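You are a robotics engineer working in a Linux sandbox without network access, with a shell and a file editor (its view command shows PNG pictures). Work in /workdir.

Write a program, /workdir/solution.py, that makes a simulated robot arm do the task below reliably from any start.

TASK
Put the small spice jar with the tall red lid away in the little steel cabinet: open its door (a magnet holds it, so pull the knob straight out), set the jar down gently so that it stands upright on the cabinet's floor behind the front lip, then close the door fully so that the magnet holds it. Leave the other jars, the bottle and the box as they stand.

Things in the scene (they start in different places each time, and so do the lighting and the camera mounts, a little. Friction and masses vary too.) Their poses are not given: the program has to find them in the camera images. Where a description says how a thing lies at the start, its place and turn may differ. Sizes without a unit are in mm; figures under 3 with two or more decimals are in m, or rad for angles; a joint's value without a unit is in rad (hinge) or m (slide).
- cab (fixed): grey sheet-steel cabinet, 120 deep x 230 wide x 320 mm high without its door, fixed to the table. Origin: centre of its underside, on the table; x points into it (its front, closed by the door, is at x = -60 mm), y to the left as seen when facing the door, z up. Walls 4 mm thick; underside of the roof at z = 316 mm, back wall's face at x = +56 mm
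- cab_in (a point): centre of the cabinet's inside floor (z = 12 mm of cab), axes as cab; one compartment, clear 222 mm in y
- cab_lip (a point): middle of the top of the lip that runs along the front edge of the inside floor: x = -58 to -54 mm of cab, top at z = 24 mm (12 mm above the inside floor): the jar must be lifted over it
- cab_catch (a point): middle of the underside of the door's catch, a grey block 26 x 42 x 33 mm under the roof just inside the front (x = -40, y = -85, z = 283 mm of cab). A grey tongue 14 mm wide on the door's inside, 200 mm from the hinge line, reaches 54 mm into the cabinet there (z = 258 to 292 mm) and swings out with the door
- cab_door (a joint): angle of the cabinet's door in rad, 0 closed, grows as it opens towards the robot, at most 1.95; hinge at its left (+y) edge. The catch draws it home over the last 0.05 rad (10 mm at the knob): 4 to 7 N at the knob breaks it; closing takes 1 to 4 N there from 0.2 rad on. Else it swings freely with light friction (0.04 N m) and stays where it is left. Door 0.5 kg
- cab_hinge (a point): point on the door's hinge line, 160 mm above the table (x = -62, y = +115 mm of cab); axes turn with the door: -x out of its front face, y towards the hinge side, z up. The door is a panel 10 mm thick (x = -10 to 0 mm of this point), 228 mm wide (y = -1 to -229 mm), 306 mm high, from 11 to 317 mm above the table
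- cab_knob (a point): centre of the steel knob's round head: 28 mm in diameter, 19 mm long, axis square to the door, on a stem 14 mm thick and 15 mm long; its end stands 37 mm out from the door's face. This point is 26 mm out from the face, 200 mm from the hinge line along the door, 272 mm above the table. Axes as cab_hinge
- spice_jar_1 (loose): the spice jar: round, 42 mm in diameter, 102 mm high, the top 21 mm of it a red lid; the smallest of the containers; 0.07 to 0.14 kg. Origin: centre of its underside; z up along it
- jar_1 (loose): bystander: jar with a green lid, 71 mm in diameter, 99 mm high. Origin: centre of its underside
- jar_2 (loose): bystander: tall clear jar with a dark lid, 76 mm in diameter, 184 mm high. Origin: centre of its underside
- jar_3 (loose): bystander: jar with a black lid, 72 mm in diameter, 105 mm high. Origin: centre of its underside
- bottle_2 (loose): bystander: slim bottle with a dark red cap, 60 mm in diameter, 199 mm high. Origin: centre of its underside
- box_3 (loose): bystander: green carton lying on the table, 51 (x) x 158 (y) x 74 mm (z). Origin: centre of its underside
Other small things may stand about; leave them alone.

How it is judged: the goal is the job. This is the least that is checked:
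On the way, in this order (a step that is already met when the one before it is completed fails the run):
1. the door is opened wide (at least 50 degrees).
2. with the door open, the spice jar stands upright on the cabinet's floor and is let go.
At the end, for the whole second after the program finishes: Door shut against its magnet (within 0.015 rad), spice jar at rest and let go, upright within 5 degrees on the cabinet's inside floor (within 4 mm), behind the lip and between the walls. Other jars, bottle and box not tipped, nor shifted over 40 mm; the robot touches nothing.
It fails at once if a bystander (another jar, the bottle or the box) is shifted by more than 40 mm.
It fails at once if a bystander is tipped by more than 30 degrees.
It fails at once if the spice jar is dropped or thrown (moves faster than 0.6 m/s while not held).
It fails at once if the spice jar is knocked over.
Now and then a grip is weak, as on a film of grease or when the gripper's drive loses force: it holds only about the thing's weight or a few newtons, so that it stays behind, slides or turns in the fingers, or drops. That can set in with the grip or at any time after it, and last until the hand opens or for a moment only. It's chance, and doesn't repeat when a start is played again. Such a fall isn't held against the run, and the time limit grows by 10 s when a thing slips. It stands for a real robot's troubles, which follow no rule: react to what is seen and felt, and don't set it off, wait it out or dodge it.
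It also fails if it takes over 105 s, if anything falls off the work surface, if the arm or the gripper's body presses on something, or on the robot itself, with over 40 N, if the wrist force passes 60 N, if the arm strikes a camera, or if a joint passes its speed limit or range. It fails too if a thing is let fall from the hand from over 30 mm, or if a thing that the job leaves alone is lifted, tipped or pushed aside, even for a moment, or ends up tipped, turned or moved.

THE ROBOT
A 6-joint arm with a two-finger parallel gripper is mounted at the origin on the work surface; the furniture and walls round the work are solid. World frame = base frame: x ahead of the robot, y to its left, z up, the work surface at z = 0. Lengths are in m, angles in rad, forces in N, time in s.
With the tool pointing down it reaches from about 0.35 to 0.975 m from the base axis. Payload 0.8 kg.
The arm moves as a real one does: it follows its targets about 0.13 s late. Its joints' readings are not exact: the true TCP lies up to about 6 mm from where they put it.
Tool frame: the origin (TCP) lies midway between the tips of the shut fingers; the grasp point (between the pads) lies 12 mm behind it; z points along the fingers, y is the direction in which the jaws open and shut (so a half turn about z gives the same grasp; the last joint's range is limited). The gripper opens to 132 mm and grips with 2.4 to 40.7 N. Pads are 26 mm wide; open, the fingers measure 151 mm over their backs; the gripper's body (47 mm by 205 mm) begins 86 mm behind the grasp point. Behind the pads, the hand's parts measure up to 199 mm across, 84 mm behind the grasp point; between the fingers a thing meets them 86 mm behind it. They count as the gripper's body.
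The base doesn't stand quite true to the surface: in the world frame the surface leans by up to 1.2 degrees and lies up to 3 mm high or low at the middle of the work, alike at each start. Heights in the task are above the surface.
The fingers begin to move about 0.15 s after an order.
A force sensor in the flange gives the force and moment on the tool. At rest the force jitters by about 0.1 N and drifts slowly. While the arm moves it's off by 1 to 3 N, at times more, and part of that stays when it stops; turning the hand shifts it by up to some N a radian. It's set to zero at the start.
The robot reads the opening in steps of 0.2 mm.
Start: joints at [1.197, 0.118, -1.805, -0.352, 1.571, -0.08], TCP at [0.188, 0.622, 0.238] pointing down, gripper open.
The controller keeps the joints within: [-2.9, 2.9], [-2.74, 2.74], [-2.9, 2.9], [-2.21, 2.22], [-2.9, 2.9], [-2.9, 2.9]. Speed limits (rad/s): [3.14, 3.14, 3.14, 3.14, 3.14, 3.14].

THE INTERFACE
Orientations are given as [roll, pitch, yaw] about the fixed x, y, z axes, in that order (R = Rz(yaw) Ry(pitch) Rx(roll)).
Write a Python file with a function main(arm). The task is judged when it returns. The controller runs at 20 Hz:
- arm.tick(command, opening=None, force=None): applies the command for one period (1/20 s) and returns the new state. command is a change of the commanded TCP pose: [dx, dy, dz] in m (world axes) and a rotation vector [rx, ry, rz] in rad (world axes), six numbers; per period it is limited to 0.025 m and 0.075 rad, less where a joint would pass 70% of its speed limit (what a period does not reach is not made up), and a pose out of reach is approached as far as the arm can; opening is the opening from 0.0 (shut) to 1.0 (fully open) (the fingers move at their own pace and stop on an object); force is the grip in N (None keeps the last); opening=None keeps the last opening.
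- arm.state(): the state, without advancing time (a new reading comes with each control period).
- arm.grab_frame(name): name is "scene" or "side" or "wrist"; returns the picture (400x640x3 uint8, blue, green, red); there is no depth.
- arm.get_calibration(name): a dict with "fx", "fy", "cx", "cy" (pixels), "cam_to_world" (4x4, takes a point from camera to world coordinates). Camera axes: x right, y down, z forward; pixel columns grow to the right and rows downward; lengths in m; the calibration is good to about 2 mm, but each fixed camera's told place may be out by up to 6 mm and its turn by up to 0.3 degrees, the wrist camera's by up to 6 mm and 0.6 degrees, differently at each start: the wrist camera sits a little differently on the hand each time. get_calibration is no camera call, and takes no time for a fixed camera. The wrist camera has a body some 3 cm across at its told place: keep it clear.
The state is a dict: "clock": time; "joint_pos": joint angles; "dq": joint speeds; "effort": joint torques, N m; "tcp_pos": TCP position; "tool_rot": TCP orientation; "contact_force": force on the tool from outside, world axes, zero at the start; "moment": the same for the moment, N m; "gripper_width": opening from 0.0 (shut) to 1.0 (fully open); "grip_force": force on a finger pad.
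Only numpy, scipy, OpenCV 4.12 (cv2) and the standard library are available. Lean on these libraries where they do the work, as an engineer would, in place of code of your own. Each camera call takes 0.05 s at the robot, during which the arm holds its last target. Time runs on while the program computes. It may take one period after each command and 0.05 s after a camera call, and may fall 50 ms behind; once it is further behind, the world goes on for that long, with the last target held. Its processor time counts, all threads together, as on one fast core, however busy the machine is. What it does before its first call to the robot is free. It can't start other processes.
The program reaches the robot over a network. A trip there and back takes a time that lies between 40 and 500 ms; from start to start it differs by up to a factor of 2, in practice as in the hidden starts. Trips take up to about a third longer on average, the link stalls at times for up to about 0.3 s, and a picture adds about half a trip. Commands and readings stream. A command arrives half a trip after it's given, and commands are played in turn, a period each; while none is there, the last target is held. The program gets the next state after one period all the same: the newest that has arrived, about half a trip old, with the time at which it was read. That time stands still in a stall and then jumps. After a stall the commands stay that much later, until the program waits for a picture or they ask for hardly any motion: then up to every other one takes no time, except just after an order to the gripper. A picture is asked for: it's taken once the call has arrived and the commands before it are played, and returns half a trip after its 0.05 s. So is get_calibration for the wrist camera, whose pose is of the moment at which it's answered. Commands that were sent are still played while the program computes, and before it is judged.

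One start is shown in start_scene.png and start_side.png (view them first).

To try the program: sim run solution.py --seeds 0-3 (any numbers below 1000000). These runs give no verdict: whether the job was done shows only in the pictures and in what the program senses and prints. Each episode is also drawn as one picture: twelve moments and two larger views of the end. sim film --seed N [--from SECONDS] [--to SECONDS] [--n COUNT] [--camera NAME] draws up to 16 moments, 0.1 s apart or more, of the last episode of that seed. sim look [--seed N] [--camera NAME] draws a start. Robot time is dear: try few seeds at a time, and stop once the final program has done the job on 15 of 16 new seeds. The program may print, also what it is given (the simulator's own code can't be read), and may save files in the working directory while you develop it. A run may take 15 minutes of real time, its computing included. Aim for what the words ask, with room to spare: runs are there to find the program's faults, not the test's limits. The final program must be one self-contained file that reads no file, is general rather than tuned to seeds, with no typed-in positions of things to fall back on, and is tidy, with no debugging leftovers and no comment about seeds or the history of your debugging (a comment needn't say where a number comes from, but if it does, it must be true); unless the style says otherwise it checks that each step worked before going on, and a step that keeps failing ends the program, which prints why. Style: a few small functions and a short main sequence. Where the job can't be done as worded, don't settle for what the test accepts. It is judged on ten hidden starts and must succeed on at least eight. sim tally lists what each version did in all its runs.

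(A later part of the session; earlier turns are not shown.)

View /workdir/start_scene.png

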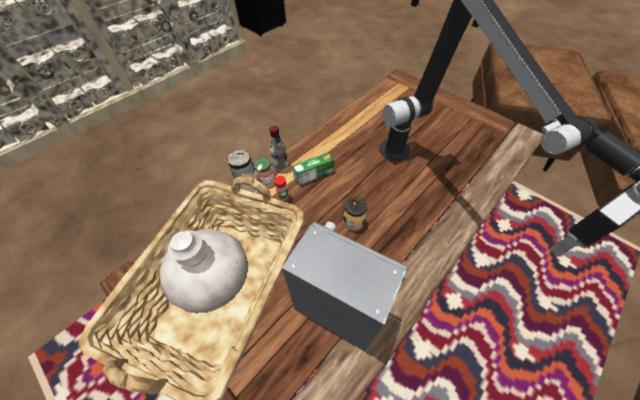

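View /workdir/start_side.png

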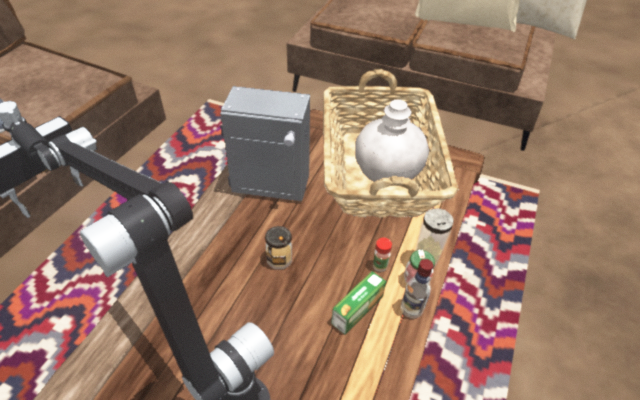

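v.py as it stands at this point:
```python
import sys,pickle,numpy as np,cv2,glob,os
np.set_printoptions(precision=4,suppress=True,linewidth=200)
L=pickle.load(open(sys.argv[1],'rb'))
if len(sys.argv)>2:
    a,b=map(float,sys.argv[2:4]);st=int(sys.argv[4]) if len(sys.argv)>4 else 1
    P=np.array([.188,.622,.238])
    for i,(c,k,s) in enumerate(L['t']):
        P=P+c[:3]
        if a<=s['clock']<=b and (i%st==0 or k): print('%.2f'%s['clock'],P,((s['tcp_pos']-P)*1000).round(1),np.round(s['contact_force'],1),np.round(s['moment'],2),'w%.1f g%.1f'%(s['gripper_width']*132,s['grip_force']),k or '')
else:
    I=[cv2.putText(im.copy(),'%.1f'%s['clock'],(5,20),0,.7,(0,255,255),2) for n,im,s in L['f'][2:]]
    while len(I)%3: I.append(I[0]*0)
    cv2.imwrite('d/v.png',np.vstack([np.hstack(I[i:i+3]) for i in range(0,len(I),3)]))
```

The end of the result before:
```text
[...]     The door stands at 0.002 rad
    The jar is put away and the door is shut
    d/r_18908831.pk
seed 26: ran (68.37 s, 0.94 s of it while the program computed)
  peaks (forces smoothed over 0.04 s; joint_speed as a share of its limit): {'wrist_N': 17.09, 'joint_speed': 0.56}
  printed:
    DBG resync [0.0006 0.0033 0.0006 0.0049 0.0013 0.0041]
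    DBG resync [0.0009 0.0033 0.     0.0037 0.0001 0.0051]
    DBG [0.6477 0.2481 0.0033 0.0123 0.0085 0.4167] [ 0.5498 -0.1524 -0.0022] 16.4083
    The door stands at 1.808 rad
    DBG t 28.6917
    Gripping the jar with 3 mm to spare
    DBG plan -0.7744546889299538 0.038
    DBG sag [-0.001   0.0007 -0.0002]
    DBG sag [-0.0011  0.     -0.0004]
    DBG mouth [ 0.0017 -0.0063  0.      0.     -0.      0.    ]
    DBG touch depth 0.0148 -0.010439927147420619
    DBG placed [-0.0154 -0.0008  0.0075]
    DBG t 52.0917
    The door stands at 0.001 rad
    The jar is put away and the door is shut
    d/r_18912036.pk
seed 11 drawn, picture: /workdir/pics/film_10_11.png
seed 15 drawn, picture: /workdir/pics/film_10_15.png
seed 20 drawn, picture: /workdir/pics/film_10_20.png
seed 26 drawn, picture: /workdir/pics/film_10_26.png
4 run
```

```bash
cd /workdir; python3 v.py d/r_18902278.pk;python3 v.py d/r_18902278.pk 4 9 3; python3 v.py d/r_18902278.pk 42 52 3;  python3 v.py d/r_18902278.pk 56 68 4
```

View /workdir/d/v.png

```text
4.13 [0.4817 0.2186 0.3896] [-2.6  1.2  4.8] [ 0.1 -2.1  1.1] [-0.04  0.33 -0.03] w132.0 g0.0 
4.28 [0.4817 0.2186 0.3896] [-0.  -0.8  2.6] [ 0.1 -1.6  1.4] [-0.01  0.3  -0.01] w132.0 g0.0 
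4.43 [0.4817 0.2186 0.3896] [ 0.3 -0.4  1.1] [-0.1 -1.8  1.7] [-0.    0.31 -0.01] w132.0 g0.0 
4.96 [0.4816 0.2181 0.3896] [0.6 0.  0.4] [ 0.5 -1.4  1.5] [-0.01  0.32 -0.02] w132.0 g0.0 
5.12 [0.4807 0.2122 0.39  ] [ 1.3  6.2 -0. ] [ 0.4 -1.7  1.8] [ 0.01  0.33 -0.01] w132.0 g0.0 
5.28 [0.4782 0.1957 0.3911] [ 3.4 22.6 -1.9] [ 0.5 -1.9  1.7] [ 0.01  0.3  -0.  ] w132.0 g0.0 
5.42 [0.4738 0.1666 0.3931] [ 3.2 48.8 -5. ] [-0.2  0.4  2.2] [0.16 0.36 0.11] w132.0 g0.0 
5.57 [0.4676 0.1257 0.3959] [ 7.6 64.5 -9.3] [ 1.  -0.2 -0. ] [-0.04  0.28 -0.03] w132.0 g0.0 
5.71 [0.4599 0.0758 0.3994] [  9.5  84.2 -16. ] [ 0.6 -2.5  1.1] [-0.02  0.27 -0.02] w132.0 g0.0 
5.86 [0.4515 0.0211 0.4033] [ 12.1  95.7 -16.2] [ 0.2 -1.5 -0.5] [ 0.01  0.24 -0.02] w132.0 g0.0 
6.02 [ 0.4431 -0.0335  0.4072] [ 13.3  96.7 -16.3] [-0.1  1.1 -0.2] [ 0.04  0.21 -0.01] w132.0 g0.0 
6.17 [ 0.4354 -0.0833  0.4109] [ 12.   89.1 -13.8] [ 0.6 -1.3  2.4] [ 0.04  0.14 -0.02] w132.0 g0.0 
6.33 [ 0.4291 -0.1241  0.414 ] [  9.9  76.3 -12.1] [ 0.6 -0.2  2. ] [ 0.01  0.12 -0.04] w132.0 g0.0 
6.45 [ 0.4245 -0.1532  0.4162] [  7.3  61.6 -11. ] [ 1.3 -3.3  2. ] [ 0.03  0.07 -0.06] w132.0 g0.0 
6.57 [ 0.422  -0.1697  0.4175] [ 5.8 49.9 -9.8] [-0.1 -0.1  0.6] [ 0.06  0.02 -0.04] w132.0 g0.0 
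6.57 [ 0.4211 -0.1755  0.418 ] [  6.8  55.8 -10.2] [-0.1 -0.1  0.6] [ 0.06  0.02 -0.04] w132.0 g0.0 
6.92 [ 0.421 -0.176  0.418] [ 1.1 15.8 -3.7] [ 0.7 -1.7  0.9] [ 0.05  0.01 -0.05] w132.0 g0.0 
7.07 [ 0.421 -0.176  0.418] [ 2.7 14.2 -1.4] [ 0.8 -1.4  0.8] [ 0.05  0.02 -0.06] w132.0 g0.0 
7.22 [ 0.421 -0.176  0.418] [ 0.4  2.9 -0.1] [ 0.5 -2.8 -0.4] [-0.11  0.08 -0.04] w132.0 g0.0 
7.38 [ 0.421 -0.176  0.418] [-2.6 -5.4  0.1] [ 0.2 -3.8  0.8] [-0.21  0.11 -0.06] w132.0 g0.0 
7.52 [ 0.421 -0.176  0.418] [-0.  -0.3  0.3] [ 0.8 -1.7  0.2] [ 0.04  0.01 -0.06] w132.0 g0.0 
7.66 [ 0.421 -0.176  0.418] [1.6 2.9 0.4] [ 0.3 -1.7  0.5] [ 0.05 -0.01 -0.04] w132.0 g0.0 
7.83 [ 0.421 -0.176  0.418] [0.6 1.1 0.4] [ 0.9 -2.   0.5] [ 0.04  0.   -0.05] w132.0 g0.0 
7.95 [ 0.421 -0.176  0.418] [0.6 1.1 0.4] [ 0.7 -2.1  0.5] [ 0.04  0.01 -0.06] w132.0 g0.0 
8.12 [ 0.421 -0.176  0.418] [0.6 1.1 0.4] [ 1.  -1.6  0.3] [ 0.04  0.01 -0.06] w132.0 g0.0 
8.27 [ 0.421 -0.176  0.418] [0.6 1.1 0.4] [ 0.9 -1.4  0.5] [ 0.05  0.   -0.06] w132.0 g0.0 
8.42 [ 0.421 -0.176  0.418] [0.6 1.1 0.4] [ 0.7 -1.9  0.5] [ 0.04  0.01 -0.06] w132.0 g0.0 
8.56 [ 0.421 -0.176  0.418] [0.6 1.1 0.4] [ 0.9 -1.8  0.6] [ 0.05 -0.   -0.06] w132.0 g0.0 
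8.71 [ 0.421 -0.176  0.418] [0.6 1.1 0.4] [ 0.9 -1.5  0.5] [ 0.04  0.   -0.05] w132.0 g0.0 
8.86 [ 0.421 -0.176  0.418] [0.6 1.1 0.4] [ 0.7 -1.9  0.4] [ 0.04  0.01 -0.06] w132.0 g0.0 
42.12 [0.5452 0.2607 0.1518] [ 0.7 -0.1 13.5] [ 0.1 -2.1  0.9] [-0.03  0.43 -0.  ] w41.1 g25.0 
42.27 [0.5449 0.2609 0.137 ] [ 1.6  0.2 23.8] [-0.2 -1.9  0.7] [-0.02  0.42 -0.  ] w41.1 g25.0 
42.42 [0.5447 0.2611 0.1231] [ 2.5  0.6 26.5] [ 0.1 -1.7  0.6] [-0.03  0.46 -0.01] w41.1 g25.0 
42.58 [0.5446 0.2613 0.1151] [ 3.   1.1 20.1] [ 0.6 -1.1  0.1] [-0.05  0.46 -0.  ] w41.1 g25.0 
42.73 [0.5445 0.2613 0.1135] [2.  0.9 8. ] [-0.3 -1.6  0.4] [-0.03  0.48 -0.  ] w41.1 g25.0 
42.88 [0.5445 0.2613 0.1135] [1.  0.6 2.1] [ 0.5 -1.7  0.3] [-0.03  0.47 -0.  ] w41.1 g25.0 
43.38 [0.5445 0.2613 0.1135] [0.3 0.2 0.7] [ 0.6 -1.7  0.9] [-0.03  0.47 -0.02] w41.1 g25.0 
43.94 [0.545  0.2614 0.1135] [-0.2  0.1  0.7] [ 0.5 -1.7  0.9] [-0.04  0.47 -0.02] w41.1 g25.0 
44.09 [0.5479 0.262  0.1135] [-3.2 -0.6  0.2] [ 1.  -1.7  0.8] [-0.04  0.48 -0.02] w41.1 g25.0 
44.23 [0.5543 0.2635 0.1134] [-9.8 -2.1 -0.8] [ 0.5 -1.2  0.7] [-0.05  0.47 -0.  ] w41.1 g25.0 
44.38 [0.5644 0.2657 0.1133] [-18.7  -3.8  -3.1] [ 0.1 -1.8  0.5] [-0.03  0.51 -0.01] w41.1 g25.0 
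44.53 [0.5773 0.2686 0.1131] [-22.2  -3.   -0.8] [ 0.4 -2.2  0.8] [-0.04  0.46 -0.01] w41.1 g25.0 
44.69 [0.5919 0.2718 0.1129] [-24.1  -3.3   0.1] [ 0.8 -1.   0.9] [-0.04  0.46 -0.01] w41.1 g25.0 
44.84 [0.6064 0.2751 0.1127] [-24.   -4.4   0.4] [ 0.4 -2.   0.2] [-0.04  0.46 -0.02] w41.1 g25.0 
44.98 [0.6193 0.278  0.1125] [-22.8  -4.9   0.5] [ 0.8 -2.  -0. ] [-0.04  0.46 -0.01] w41.1 g25.0 
45.12 [0.6294 0.2802 0.1124] [-19.3  -4.4   0.5] [ 0.6 -1.9  0.9] [-0.04  0.45 -0.  ] w41.1 g25.0 
45.28 [0.6358 0.2816 0.1123] [-12.9  -3.1   0.5] [-0.1 -2.   0.9] [-0.04  0.44 -0.01] w41.1 g25.0 
45.43 [0.6387 0.2823 0.1123] [-7.3 -1.7  0.4] [ 0.8 -2.   1.4] [-0.02  0.44 -0.  ] w41.1 g25.0 
45.58 [0.6392 0.2824 0.1122] [-2.4 -0.6  0.4] [ 0.7 -1.1  0.6] [-0.03  0.45 -0.01] w41.1 g25.0 
45.74 [0.6392 0.2824 0.1113] [-0.2 -0.   1.3] [ 0.5 -1.8  0.4] [-0.04  0.44 -0.01] w41.1 g25.0 
45.88 [0.6391 0.2825 0.1069] [0.2 0.1 5.7] [ 0.2 -1.8  0.9] [-0.03  0.44 -0.  ] w41.1 g25.0 
46.04 [0.639  0.2826 0.1006] [ 0.2 -0.   9.1] [ 0.5 -1.2  1. ] [-0.03  0.46 -0.01] w41.1 g25.0 
46.18 [0.6389 0.2826 0.0962] [ 0.2 -0.2  8.8] [ 0.8 -1.7  1.2] [-0.03  0.45 -0.01] w41.1 g25.0 
46.34 [0.6389 0.2826 0.0952] [ 0.3 -0.2  3.8] [ 0.3 -1.1  0.4] [-0.05  0.47 -0.01] w41.1 g25.0 
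46.47 [0.6389 0.2826 0.0952] [ 0.3 -0.1  1. ] [ 0.4 -0.6  0.8] [-0.05  0.46 -0.  ] w41.1 g25.0 
46.62 [0.6389 0.2826 0.0952] [ 0.5 -0.1  0.6] [-0.  -1.3  0.6] [-0.04  0.44 -0.01] w41.1 g25.0 
46.77 [0.6389 0.2826 0.0952] [ 0.5 -0.   0.6] [ 0.4 -1.4  0.7] [-0.04  0.45 -0.  ] w41.1 g25.0 
46.93 [0.6389 0.2826 0.094 ] [ 0.5 -0.   1.8] [ 0.3 -1.5  0.9] [-0.03  0.45 -0.  ] w41.1 g25.0 
47.08 [0.6389 0.2826 0.0928] [ 0.6 -0.   2.9] [ 0.8 -1.5  0.9] [-0.05  0.45 -0.01] w41.1 g25.0 
47.22 [0.6389 0.2826 0.0916] [ 0.4 -0.1  2.6] [ 0.3 -1.7  0.6] [-0.04  0.44 -0.01] w41.1 g25.0 
47.38 [0.6389 0.2826 0.0904] [ 0.2 -0.1  2.3] [ 0.6 -1.8  1.2] [-0.03  0.46 -0.01] w41.1 g25.0 
47.52 [0.6389 0.2826 0.0892] [ 0.1 -0.2  2.3] [-0.4 -1.3  0.7] [-0.04  0.45 -0.  ] w41.1 g25.0 
47.68 [0.6389 0.2826 0.088 ] [ 0.2 -0.2  2.2] [ 0.8 -1.5  0.8] [-0.04  0.48 -0.01] w41.1 g25.0 
47.84 [0.6389 0.2826 0.0868] [ 0.6 -0.1  2.7] [ 0.8 -1.5  1.1] [-0.04  0.46 -0.01] w41.1 g25.0 
47.98 [0.6389 0.2826 0.0856] [ 0.4 -0.2  2.6] [ 0.5 -1.   1.3] [-0.04  0.48 -0.01] w41.1 g25.0 
48.13 [0.6389 0.2826 0.0844] [ 0.3 -0.2  2.5] [ 0.4 -1.3  1.6] [-0.04  0.45 -0.01] w41.1 g25.0 
48.28 [0.6389 0.2826 0.0832] [ 0.9 -0.1  3.7] [ 0.1 -1.5  2.2] [-0.05  0.42 -0.01] w41.1 g25.0 
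48.42 [0.6389 0.2826 0.082 ] [1.3 0.3 4.8] [-0.6 -1.6  3.2] [-0.02  0.34 -0.02] w41.1 g25.0 
48.58 [0.639  0.2827 0.082 ] [1.7 0.4 4.9] [-1.8 -2.2  5.4] [-0.02  0.21 -0.01] w41.1 g25.0 
48.73 [0.6397 0.2832 0.0845] [1.4 0.1 2.4] [-1.7 -2.6  7.4] [ 0.06  0.06 -0.01] w41.1 g25.0 
48.88 [0.6402 0.2835 0.0863] [ 0.9 -0.2  0.6] [-1.8 -2.9  7. ] [ 0.01  0.07 -0.05] w41.1 g25.0 
48.98 [0.6402 0.2835 0.0864] [ 0.9 -0.2  0.5] [-1.6 -2.4  7. ] [-0.    0.11 -0.06] w41.1 g25.0 {'opening': 0.48484848484848486}
49.02 [0.6402 0.2835 0.0864] [ 1.  -0.1  0.5] [-1.7 -2.9  6.9] [-0.02  0.13 -0.06] w41.1 g25.0 
49.18 [0.6402 0.2835 0.0864] [ 1.1 -0.   0.5] [-0.8 -2.7  6.1] [-0.05  0.09 -0.09] w41.1 g25.0 
49.33 [0.6402 0.2835 0.0864] [-2.4  1.5 -5.9] [-0.9 -1.1 -1. ] [0.01 0.59 0.06] w53.8 g0.0 
49.49 [0.64   0.2835 0.0865] [-0.9 -0.5 -6. ] [ 0.6 -1.4 -0.8] [-0.07  0.49 -0.04] w63.7 g0.0 
49.64 [0.6365 0.2827 0.0874] [ 2.9  0.8 -5.3] [-0.3 -2.4  0.9] [-0.07  0.45 -0.04] w63.9 g0.0 
49.79 [0.6275 0.2806 0.09  ] [13.2  2.7 -3.9] [ 0.7 -1.3  1.1] [-0.02  0.36  0.01] w63.9 g0.0 
49.92 [0.6132 0.2773 0.094 ] [24.9  4.  -4.8] [ 0.9 -2.   1.6] [-0.03  0.33 -0.03] w63.9 g0.0 
50.07 [0.5955 0.2731 0.0991] [31.4  6.3 -7.5] [ 0.6 -1.2  1.8] [-0.01  0.37 -0.02] w63.9 g0.0 
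50.24 [0.5772 0.2689 0.1043] [31.1  7.1 -7.7] [ 0.  -0.8  1.2] [-0.01  0.38 -0.01] w63.9 g0.0 
50.37 [0.5615 0.2652 0.1087] [31.5  7.6 -7.9] [-0.1 -1.4  0.4] [-0.03  0.37 -0.01] w63.9 g0.0 
50.53 [0.5506 0.2627 0.1118] [22.7  5.8 -5.1] [ 0.8 -1.9  1.6] [-0.03  0.37 -0.01] w63.9 g0.0 
50.67 [0.5454 0.2615 0.1133] [14.   3.7 -2.8] [-0.  -2.3  1.8] [-0.02  0.37 -0.01] w63.9 g0.0 
50.84 [0.5445 0.2613 0.1135] [ 4.5  1.3 -0.4] [ 0.9 -1.6  1. ] [-0.01  0.38 -0.01] w63.9 g0.0 
50.99 [0.5445 0.2613 0.1135] [0.9 0.4 0.5] [ 0.8 -1.3  1.7] [-0.02  0.37 -0.01] w63.9 g0.0 
51.48 [0.5445 0.2613 0.1139] [ 0.3  0.1 -0. ] [ 0.9 -1.6  1.2] [-0.01  0.37 -0.01] w63.9 g0.0 
51.64 [0.5436 0.261  0.1189] [ 1.1  0.4 -5.1] [ 1.  -2.   1.3] [-0.01  0.37 -0.01] w63.9 g0.0 
51.78 [0.5413 0.2602 0.1329] [  3.3   1.1 -17.1] [ 0.7 -1.   1.4] [-0.02  0.37 -0.01] w63.9 g0.0 
51.94 [0.5372 0.2589 0.1573] [  5.8   1.6 -34. ] [ 0.3 -1.   1.2] [-0.03  0.38 -0.01] w63.9 g0.0 
56.00 [0.3822 0.3993 0.3607] [ 11.9 -17.    6.3] [ 0.4 -3.6  0.2] [ 0.13  0.06 -0.08] w60.0 g0.0 
56.20 [0.3752 0.4092 0.3581] [  9.3 -13.5   5.3] [ 0.2 -3.6  0.7] [ 0.1   0.02 -0.07] w60.0 g0.0 
56.40 [0.3705 0.4159 0.3563] [ 6.6 -9.6  4.1] [-0.3 -3.8  0.6] [ 0.1  -0.01 -0.08] w60.0 g0.0 
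56.60 [0.3679 0.4196 0.3553] [ 3.9 -5.9  3.1] [-0.4 -3.7  1.3] [ 0.07 -0.02 -0.08] w60.0 g0.0 
56.80 [0.367  0.4209 0.355 ] [ 1.7 -2.4  1.7] [-0.9 -3.   0.4] [ 0.06 -0.03 -0.09] w60.0 g0.0 
57.00 [0.3669 0.421  0.3549] [ 0.6 -0.4  0.8] [-0.8 -3.2  0.3] [ 0.06 -0.02 -0.08] w60.0 g0.0 
57.19 [0.3669 0.421  0.3502] [ 0.4 -0.1  5.2] [-0.8 -3.   0.2] [ 0.05 -0.04 -0.08] w60.0 g0.0 
57.39 [0.3669 0.421  0.3343] [ 1.5 -0.1 21.1] [-0.7 -2.8  0.7] [ 0.03 -0.03 -0.07] w60.0 g0.0 
57.58 [0.3669 0.421  0.3099] [ 2.7  1.  37.7] [-0.7 -3.4  0.9] [ 0.03 -0.04 -0.08] w60.0 g0.0 
57.80 [0.3669 0.421  0.2856] [ 1.   0.3 32.7] [-0.3 -3.4  1.5] [ 0.05 -0.04 -0.08] w60.0 g0.0 
57.98 [0.3669 0.421  0.2696] [ 0.4 -0.  25.2] [-1.  -3.   0.1] [ 0.05 -0.04 -0.07] w60.0 g0.0 
58.20 [0.3669 0.421  0.265 ] [ 0.2 -0.1  8.3] [-0.9 -3.1  0.8] [ 0.05 -0.04 -0.08] w60.0 g0.0 
58.39 [0.3669 0.421  0.2649] [0.3 0.1 1.3] [-0.8 -2.9  0.4] [ 0.05 -0.04 -0.09] w60.0 g0.0 
58.55 [0.3669 0.421  0.2649] [0.4 0.3 1. ] [-1.3 -3.3  0.8] [ 0.06 -0.05 -0.1 ] w60.0 g0.0 {'opening': 0.0, 'force': 30}
58.60 [0.3669 0.421  0.2649] [0.4 0.3 0.9] [-1.5 -3.5  0.5] [ 0.06 -0.04 -0.09] w60.0 g0.0 
58.77 [0.3669 0.421  0.2649] [0.3 0.2 0.7] [-1.3 -3.6  0.8] [ 0.06 -0.04 -0.09] w60.0 g0.0 
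59.00 [0.3669 0.421  0.2649] [ 2.5 -1.8  0.8] [ 0.2 -4.8 -1.7] [-0.08 -0.34  0.01] w27.2 g30.3 
59.19 [0.3669 0.421  0.2649] [ 2.5 -1.3  0.8] [ 1.9 -3.3 -0.2] [ 0.05 -0.62 -0.01] w27.2 g30.0 
59.38 [0.3669 0.421  0.2649] [ 2.5 -1.1  0.8] [ 2.4 -3.4 -0.4] [ 0.01 -0.75 -0.  ] w27.2 g30.0 
59.58 [0.3668 0.42   0.2649] [ 2.6 -0.3  0.9] [ 3.  -3.5 -0.5] [ 0.   -0.94  0.  ] w27.2 g30.0 
59.79 [0.3665 0.4174 0.2649] [2.9 2.4 0.9] [ 3.4 -2.8  0. ] [ 0.03 -1.09  0.09] w27.2 g30.0 
60.00 [0.3659 0.4124 0.2648] [3.3 6.5 0.9] [ 3.4 -3.   3.2] [-0.01 -1.07  0.03] w27.2 g30.0 
60.20 [0.3651 0.4046 0.2647] [3.3 9.6 1. ] [ 4.6 -2.2  2.9] [ 0.04 -1.13  0.09] w27.2 g30.0 
60.39 [0.3644 0.3937 0.2646] [ 2.9 14.   1.2] [ 3.  -2.2  2.6] [ 0.06 -1.12  0.05] w27.2 g30.0 
60.59 [0.3642 0.3797 0.2644] [ 2.  18.4  1.4] [ 4.3 -2.2  3.3] [ 0.07 -1.08  0.01] w27.2 g30.0 
60.78 [0.3654 0.3627 0.2641] [ 0.2 23.3  1.7] [ 4.7 -3.1  1.8] [ 0.09 -1.05 -0.05] w27.2 g30.0 
60.98 [0.3684 0.3433 0.2638] [-2.7 27.5  2.1] [ 4.4 -2.2  2.5] [ 0.11 -1.03 -0.09] w27.2 g30.0 
61.20 [0.3739 0.322  0.2634] [-6.5 29.8  2.5] [ 3.  -1.6  2.5] [ 0.16 -0.94 -0.1 ] w27.2 g30.0 
61.39 [0.3824 0.2997 0.263 ] [-11.4  33.2   3. ] [ 1.7 -2.8  3.5] [ 0.   -0.54 -0.23] w27.2 g29.9 
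61.60 [0.3941 0.2773 0.2626] [-16.3  33.4   3.4] [-0.1 -4.4  7.5] [-0.34  0.12 -0.34] w27.2 g29.9 
61.79 [0.4089 0.2559 0.2625] [-22.1  33.7   3.5] [-5.2 -6.   8.6] [-0.77  0.95 -0.37] w27.2 g30.0 
62.00 [0.4263 0.2362 0.2626] [-25.   28.7   3.3] [-7.8 -7.6 10. ] [-1.21  1.42 -0.23] w27.2 g30.0 
62.20 [0.4459 0.2194 0.2628] [-28.1  24.5   3.1] [-4.  -5.4 11.8] [-0.91  0.76 -0.23] w27.2 g30.0 
62.40 [0.4666 0.2058 0.2632] [-29.5  19.2   2.7] [-1.9 -6.2 10.8] [-0.9   0.63 -0.18] w27.2 g30.0 
62.59 [0.4873 0.1956 0.2636] [-30.5  14.5   2.3] [-2.9 -6.2 10.5] [-0.92  0.54 -0.14] w27.2 g30.0 
62.80 [0.507  0.1884 0.2639] [-28.5   9.1   1.9] [-0.3 -5.   9.7] [-0.91  0.4  -0.11] w27.2 g30.0 
62.99 [0.5249 0.1838 0.2642] [-27.1   5.2   1.6] [-1.5 -5.2  8.4] [-0.92  0.3  -0.1 ] w27.2 g30.0 
63.19 [0.5402 0.1812 0.2645] [-23.9   1.7   1.3] [-0.3 -5.5  8.6] [-0.91  0.21 -0.1 ] w27.2 g30.0 
63.39 [0.5526 0.1799 0.2648] [-20.1  -0.8   1. ] [-0.3 -5.3  7.6] [-0.93  0.13 -0.1 ] w27.2 g30.0 
63.59 [0.562  0.1795 0.2651] [-16.3  -2.4   0.6] [-1.5 -7.3  9. ] [-1.02  0.52 -0.12] w27.2 g30.0 
63.80 [0.5685 0.1794 0.2657] [-12.5  -3.3   0.1] [-2.3 -6.   9.2] [-1.03  0.52 -0.17] w27.2 g30.0 
64.00 [0.5723 0.1795 0.2662] [-8.4 -3.8 -0.4] [ 0.8 -6.1  6.7] [-0.91 -0.1  -0.13] w27.2 g30.0 
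64.20 [0.574  0.1795 0.2664] [-5.2 -3.9 -0.7] [ 2.6 -5.6  4.8] [-0.89 -0.29 -0.12] w27.2 g30.0 
64.40 [0.5744 0.1795 0.2666] [-1.8 -3.9 -0.8] [ 2.7 -5.4  5. ] [-0.9  -0.35 -0.17] w27.2 g29.9 
64.59 [0.5744 0.1795 0.2666] [-1.5 -3.9 -0.9] [-2.9 -6.6  6.8] [-1.11  0.64 -0.26] w27.2 g30.0 
64.80 [0.5744 0.1795 0.2666] [-1.5 -3.9 -0.9] [-3.  -6.8  7. ] [-1.12  0.65 -0.26] w27.2 g30.0 
64.88 [0.5744 0.1795 0.2666] [-1.5 -3.9 -0.9] [-3.1 -6.5  7. ] [-1.11  0.64 -0.26] w27.2 g30.0 {'opening': 0.45454545454545453}
64.98 [0.5744 0.1795 0.2666] [-1.5 -3.9 -0.9] [-2.9 -6.4  7.1] [-1.12  0.64 -0.26] w27.2 g30.0 
65.19 [0.5744 0.1795 0.2666] [-1.7 -1.9 -1.9] [ 2.8 -5.1  3. ] [-0.65 -0.25 -0.12] w31.7 g1.9 
65.40 [0.5744 0.1795 0.2666] [-5.1  8.7 -4.3] [ 1.1 -0.9 -0.6] [ 0.02  0.02 -0.05] w58.8 g0.0 
65.59 [0.5744 0.1795 0.2735] [-3.7  9.  -9.5] [ 0.5 -2.   1. ] [-0.02 -0.01 -0.04] w60.0 g0.0 
65.79 [0.5744 0.1795 0.3023] [ -1.9   7.5 -35.2] [ 1.2 -1.1  0.2] [ 0.01  0.01 -0.04] w60.0 g0.0 
65.99 [0.5744 0.1795 0.3377] [ -0.8   4.2 -51.2] [ 1.6 -2.2 -0.6] [ 0.    0.01 -0.04] w60.0 g0.0 
66.19 [0.5744 0.1795 0.3556] [  0.8   3.7 -31.3] [ 1.2 -1.5 -0.3] [ 0.03  0.01 -0.05] w60.0 g0.0 
66.34 [0.5744 0.1795 0.3566] [  1.2   3.4 -10.2] [ 1.9 -0.3 -0.2] [ 0.02  0.01 -0.05] w60.0 g0.0 {'opening': 1.0}
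66.39 [0.5743 0.1796 0.3567] [ 1.1  2.7 -5.8] [ 0.3 -0.4  0.6] [ 0.01  0.   -0.04] w60.0 g0.0 
66.59 [0.5709 0.1892 0.3665] [  3.5  -8.7 -11. ] [ 1.  -1.7  0. ] [ 0.01  0.02 -0.06] w60.0 g0.0 
66.79 [0.562  0.2143 0.3922] [ 14.5 -33.6 -26. ] [ 1.6 -2.2  0.4] [ 0.03 -0.   -0.05] w92.3 g0.0 
66.99 [0.554  0.2366 0.4153] [ 14.8 -33.6 -26.1] [ 0.6 -1.6  2.2] [ 0.03  0.07 -0.05] w128.8 g0.0 
67.19 [0.552  0.2422 0.421 ] [  7.3 -13.7  -4.1] [ 1.6 -2.6  0.6] [ 0.02  0.16 -0.04] w132.0 g0.0 
67.40 [0.552  0.2422 0.421 ] [ 1.5 -0.8  7.1] [ 0.3 -2.3  0.6] [-0.1   0.15 -0.07] w132.0 g0.0 
67.58 [0.552  0.2422 0.421 ] [ 2.  -4.1  2.3] [ 1.1 -2.2  1. ] [-0.07  0.15 -0.05] w132.0 g0.0 
67.78 [0.552  0.2422 0.421 ] [ 1.4 -3.1  1.3] [ 1.  -1.7  1.4] [-0.01  0.18 -0.04] w132.0 g0.0 
68.00 [0.552  0.2422 0.421 ] [-0.1  0.7  1.1] [ 1.5 -1.4  1.2] [-0.    0.18 -0.04] w132.0 g0.0
```

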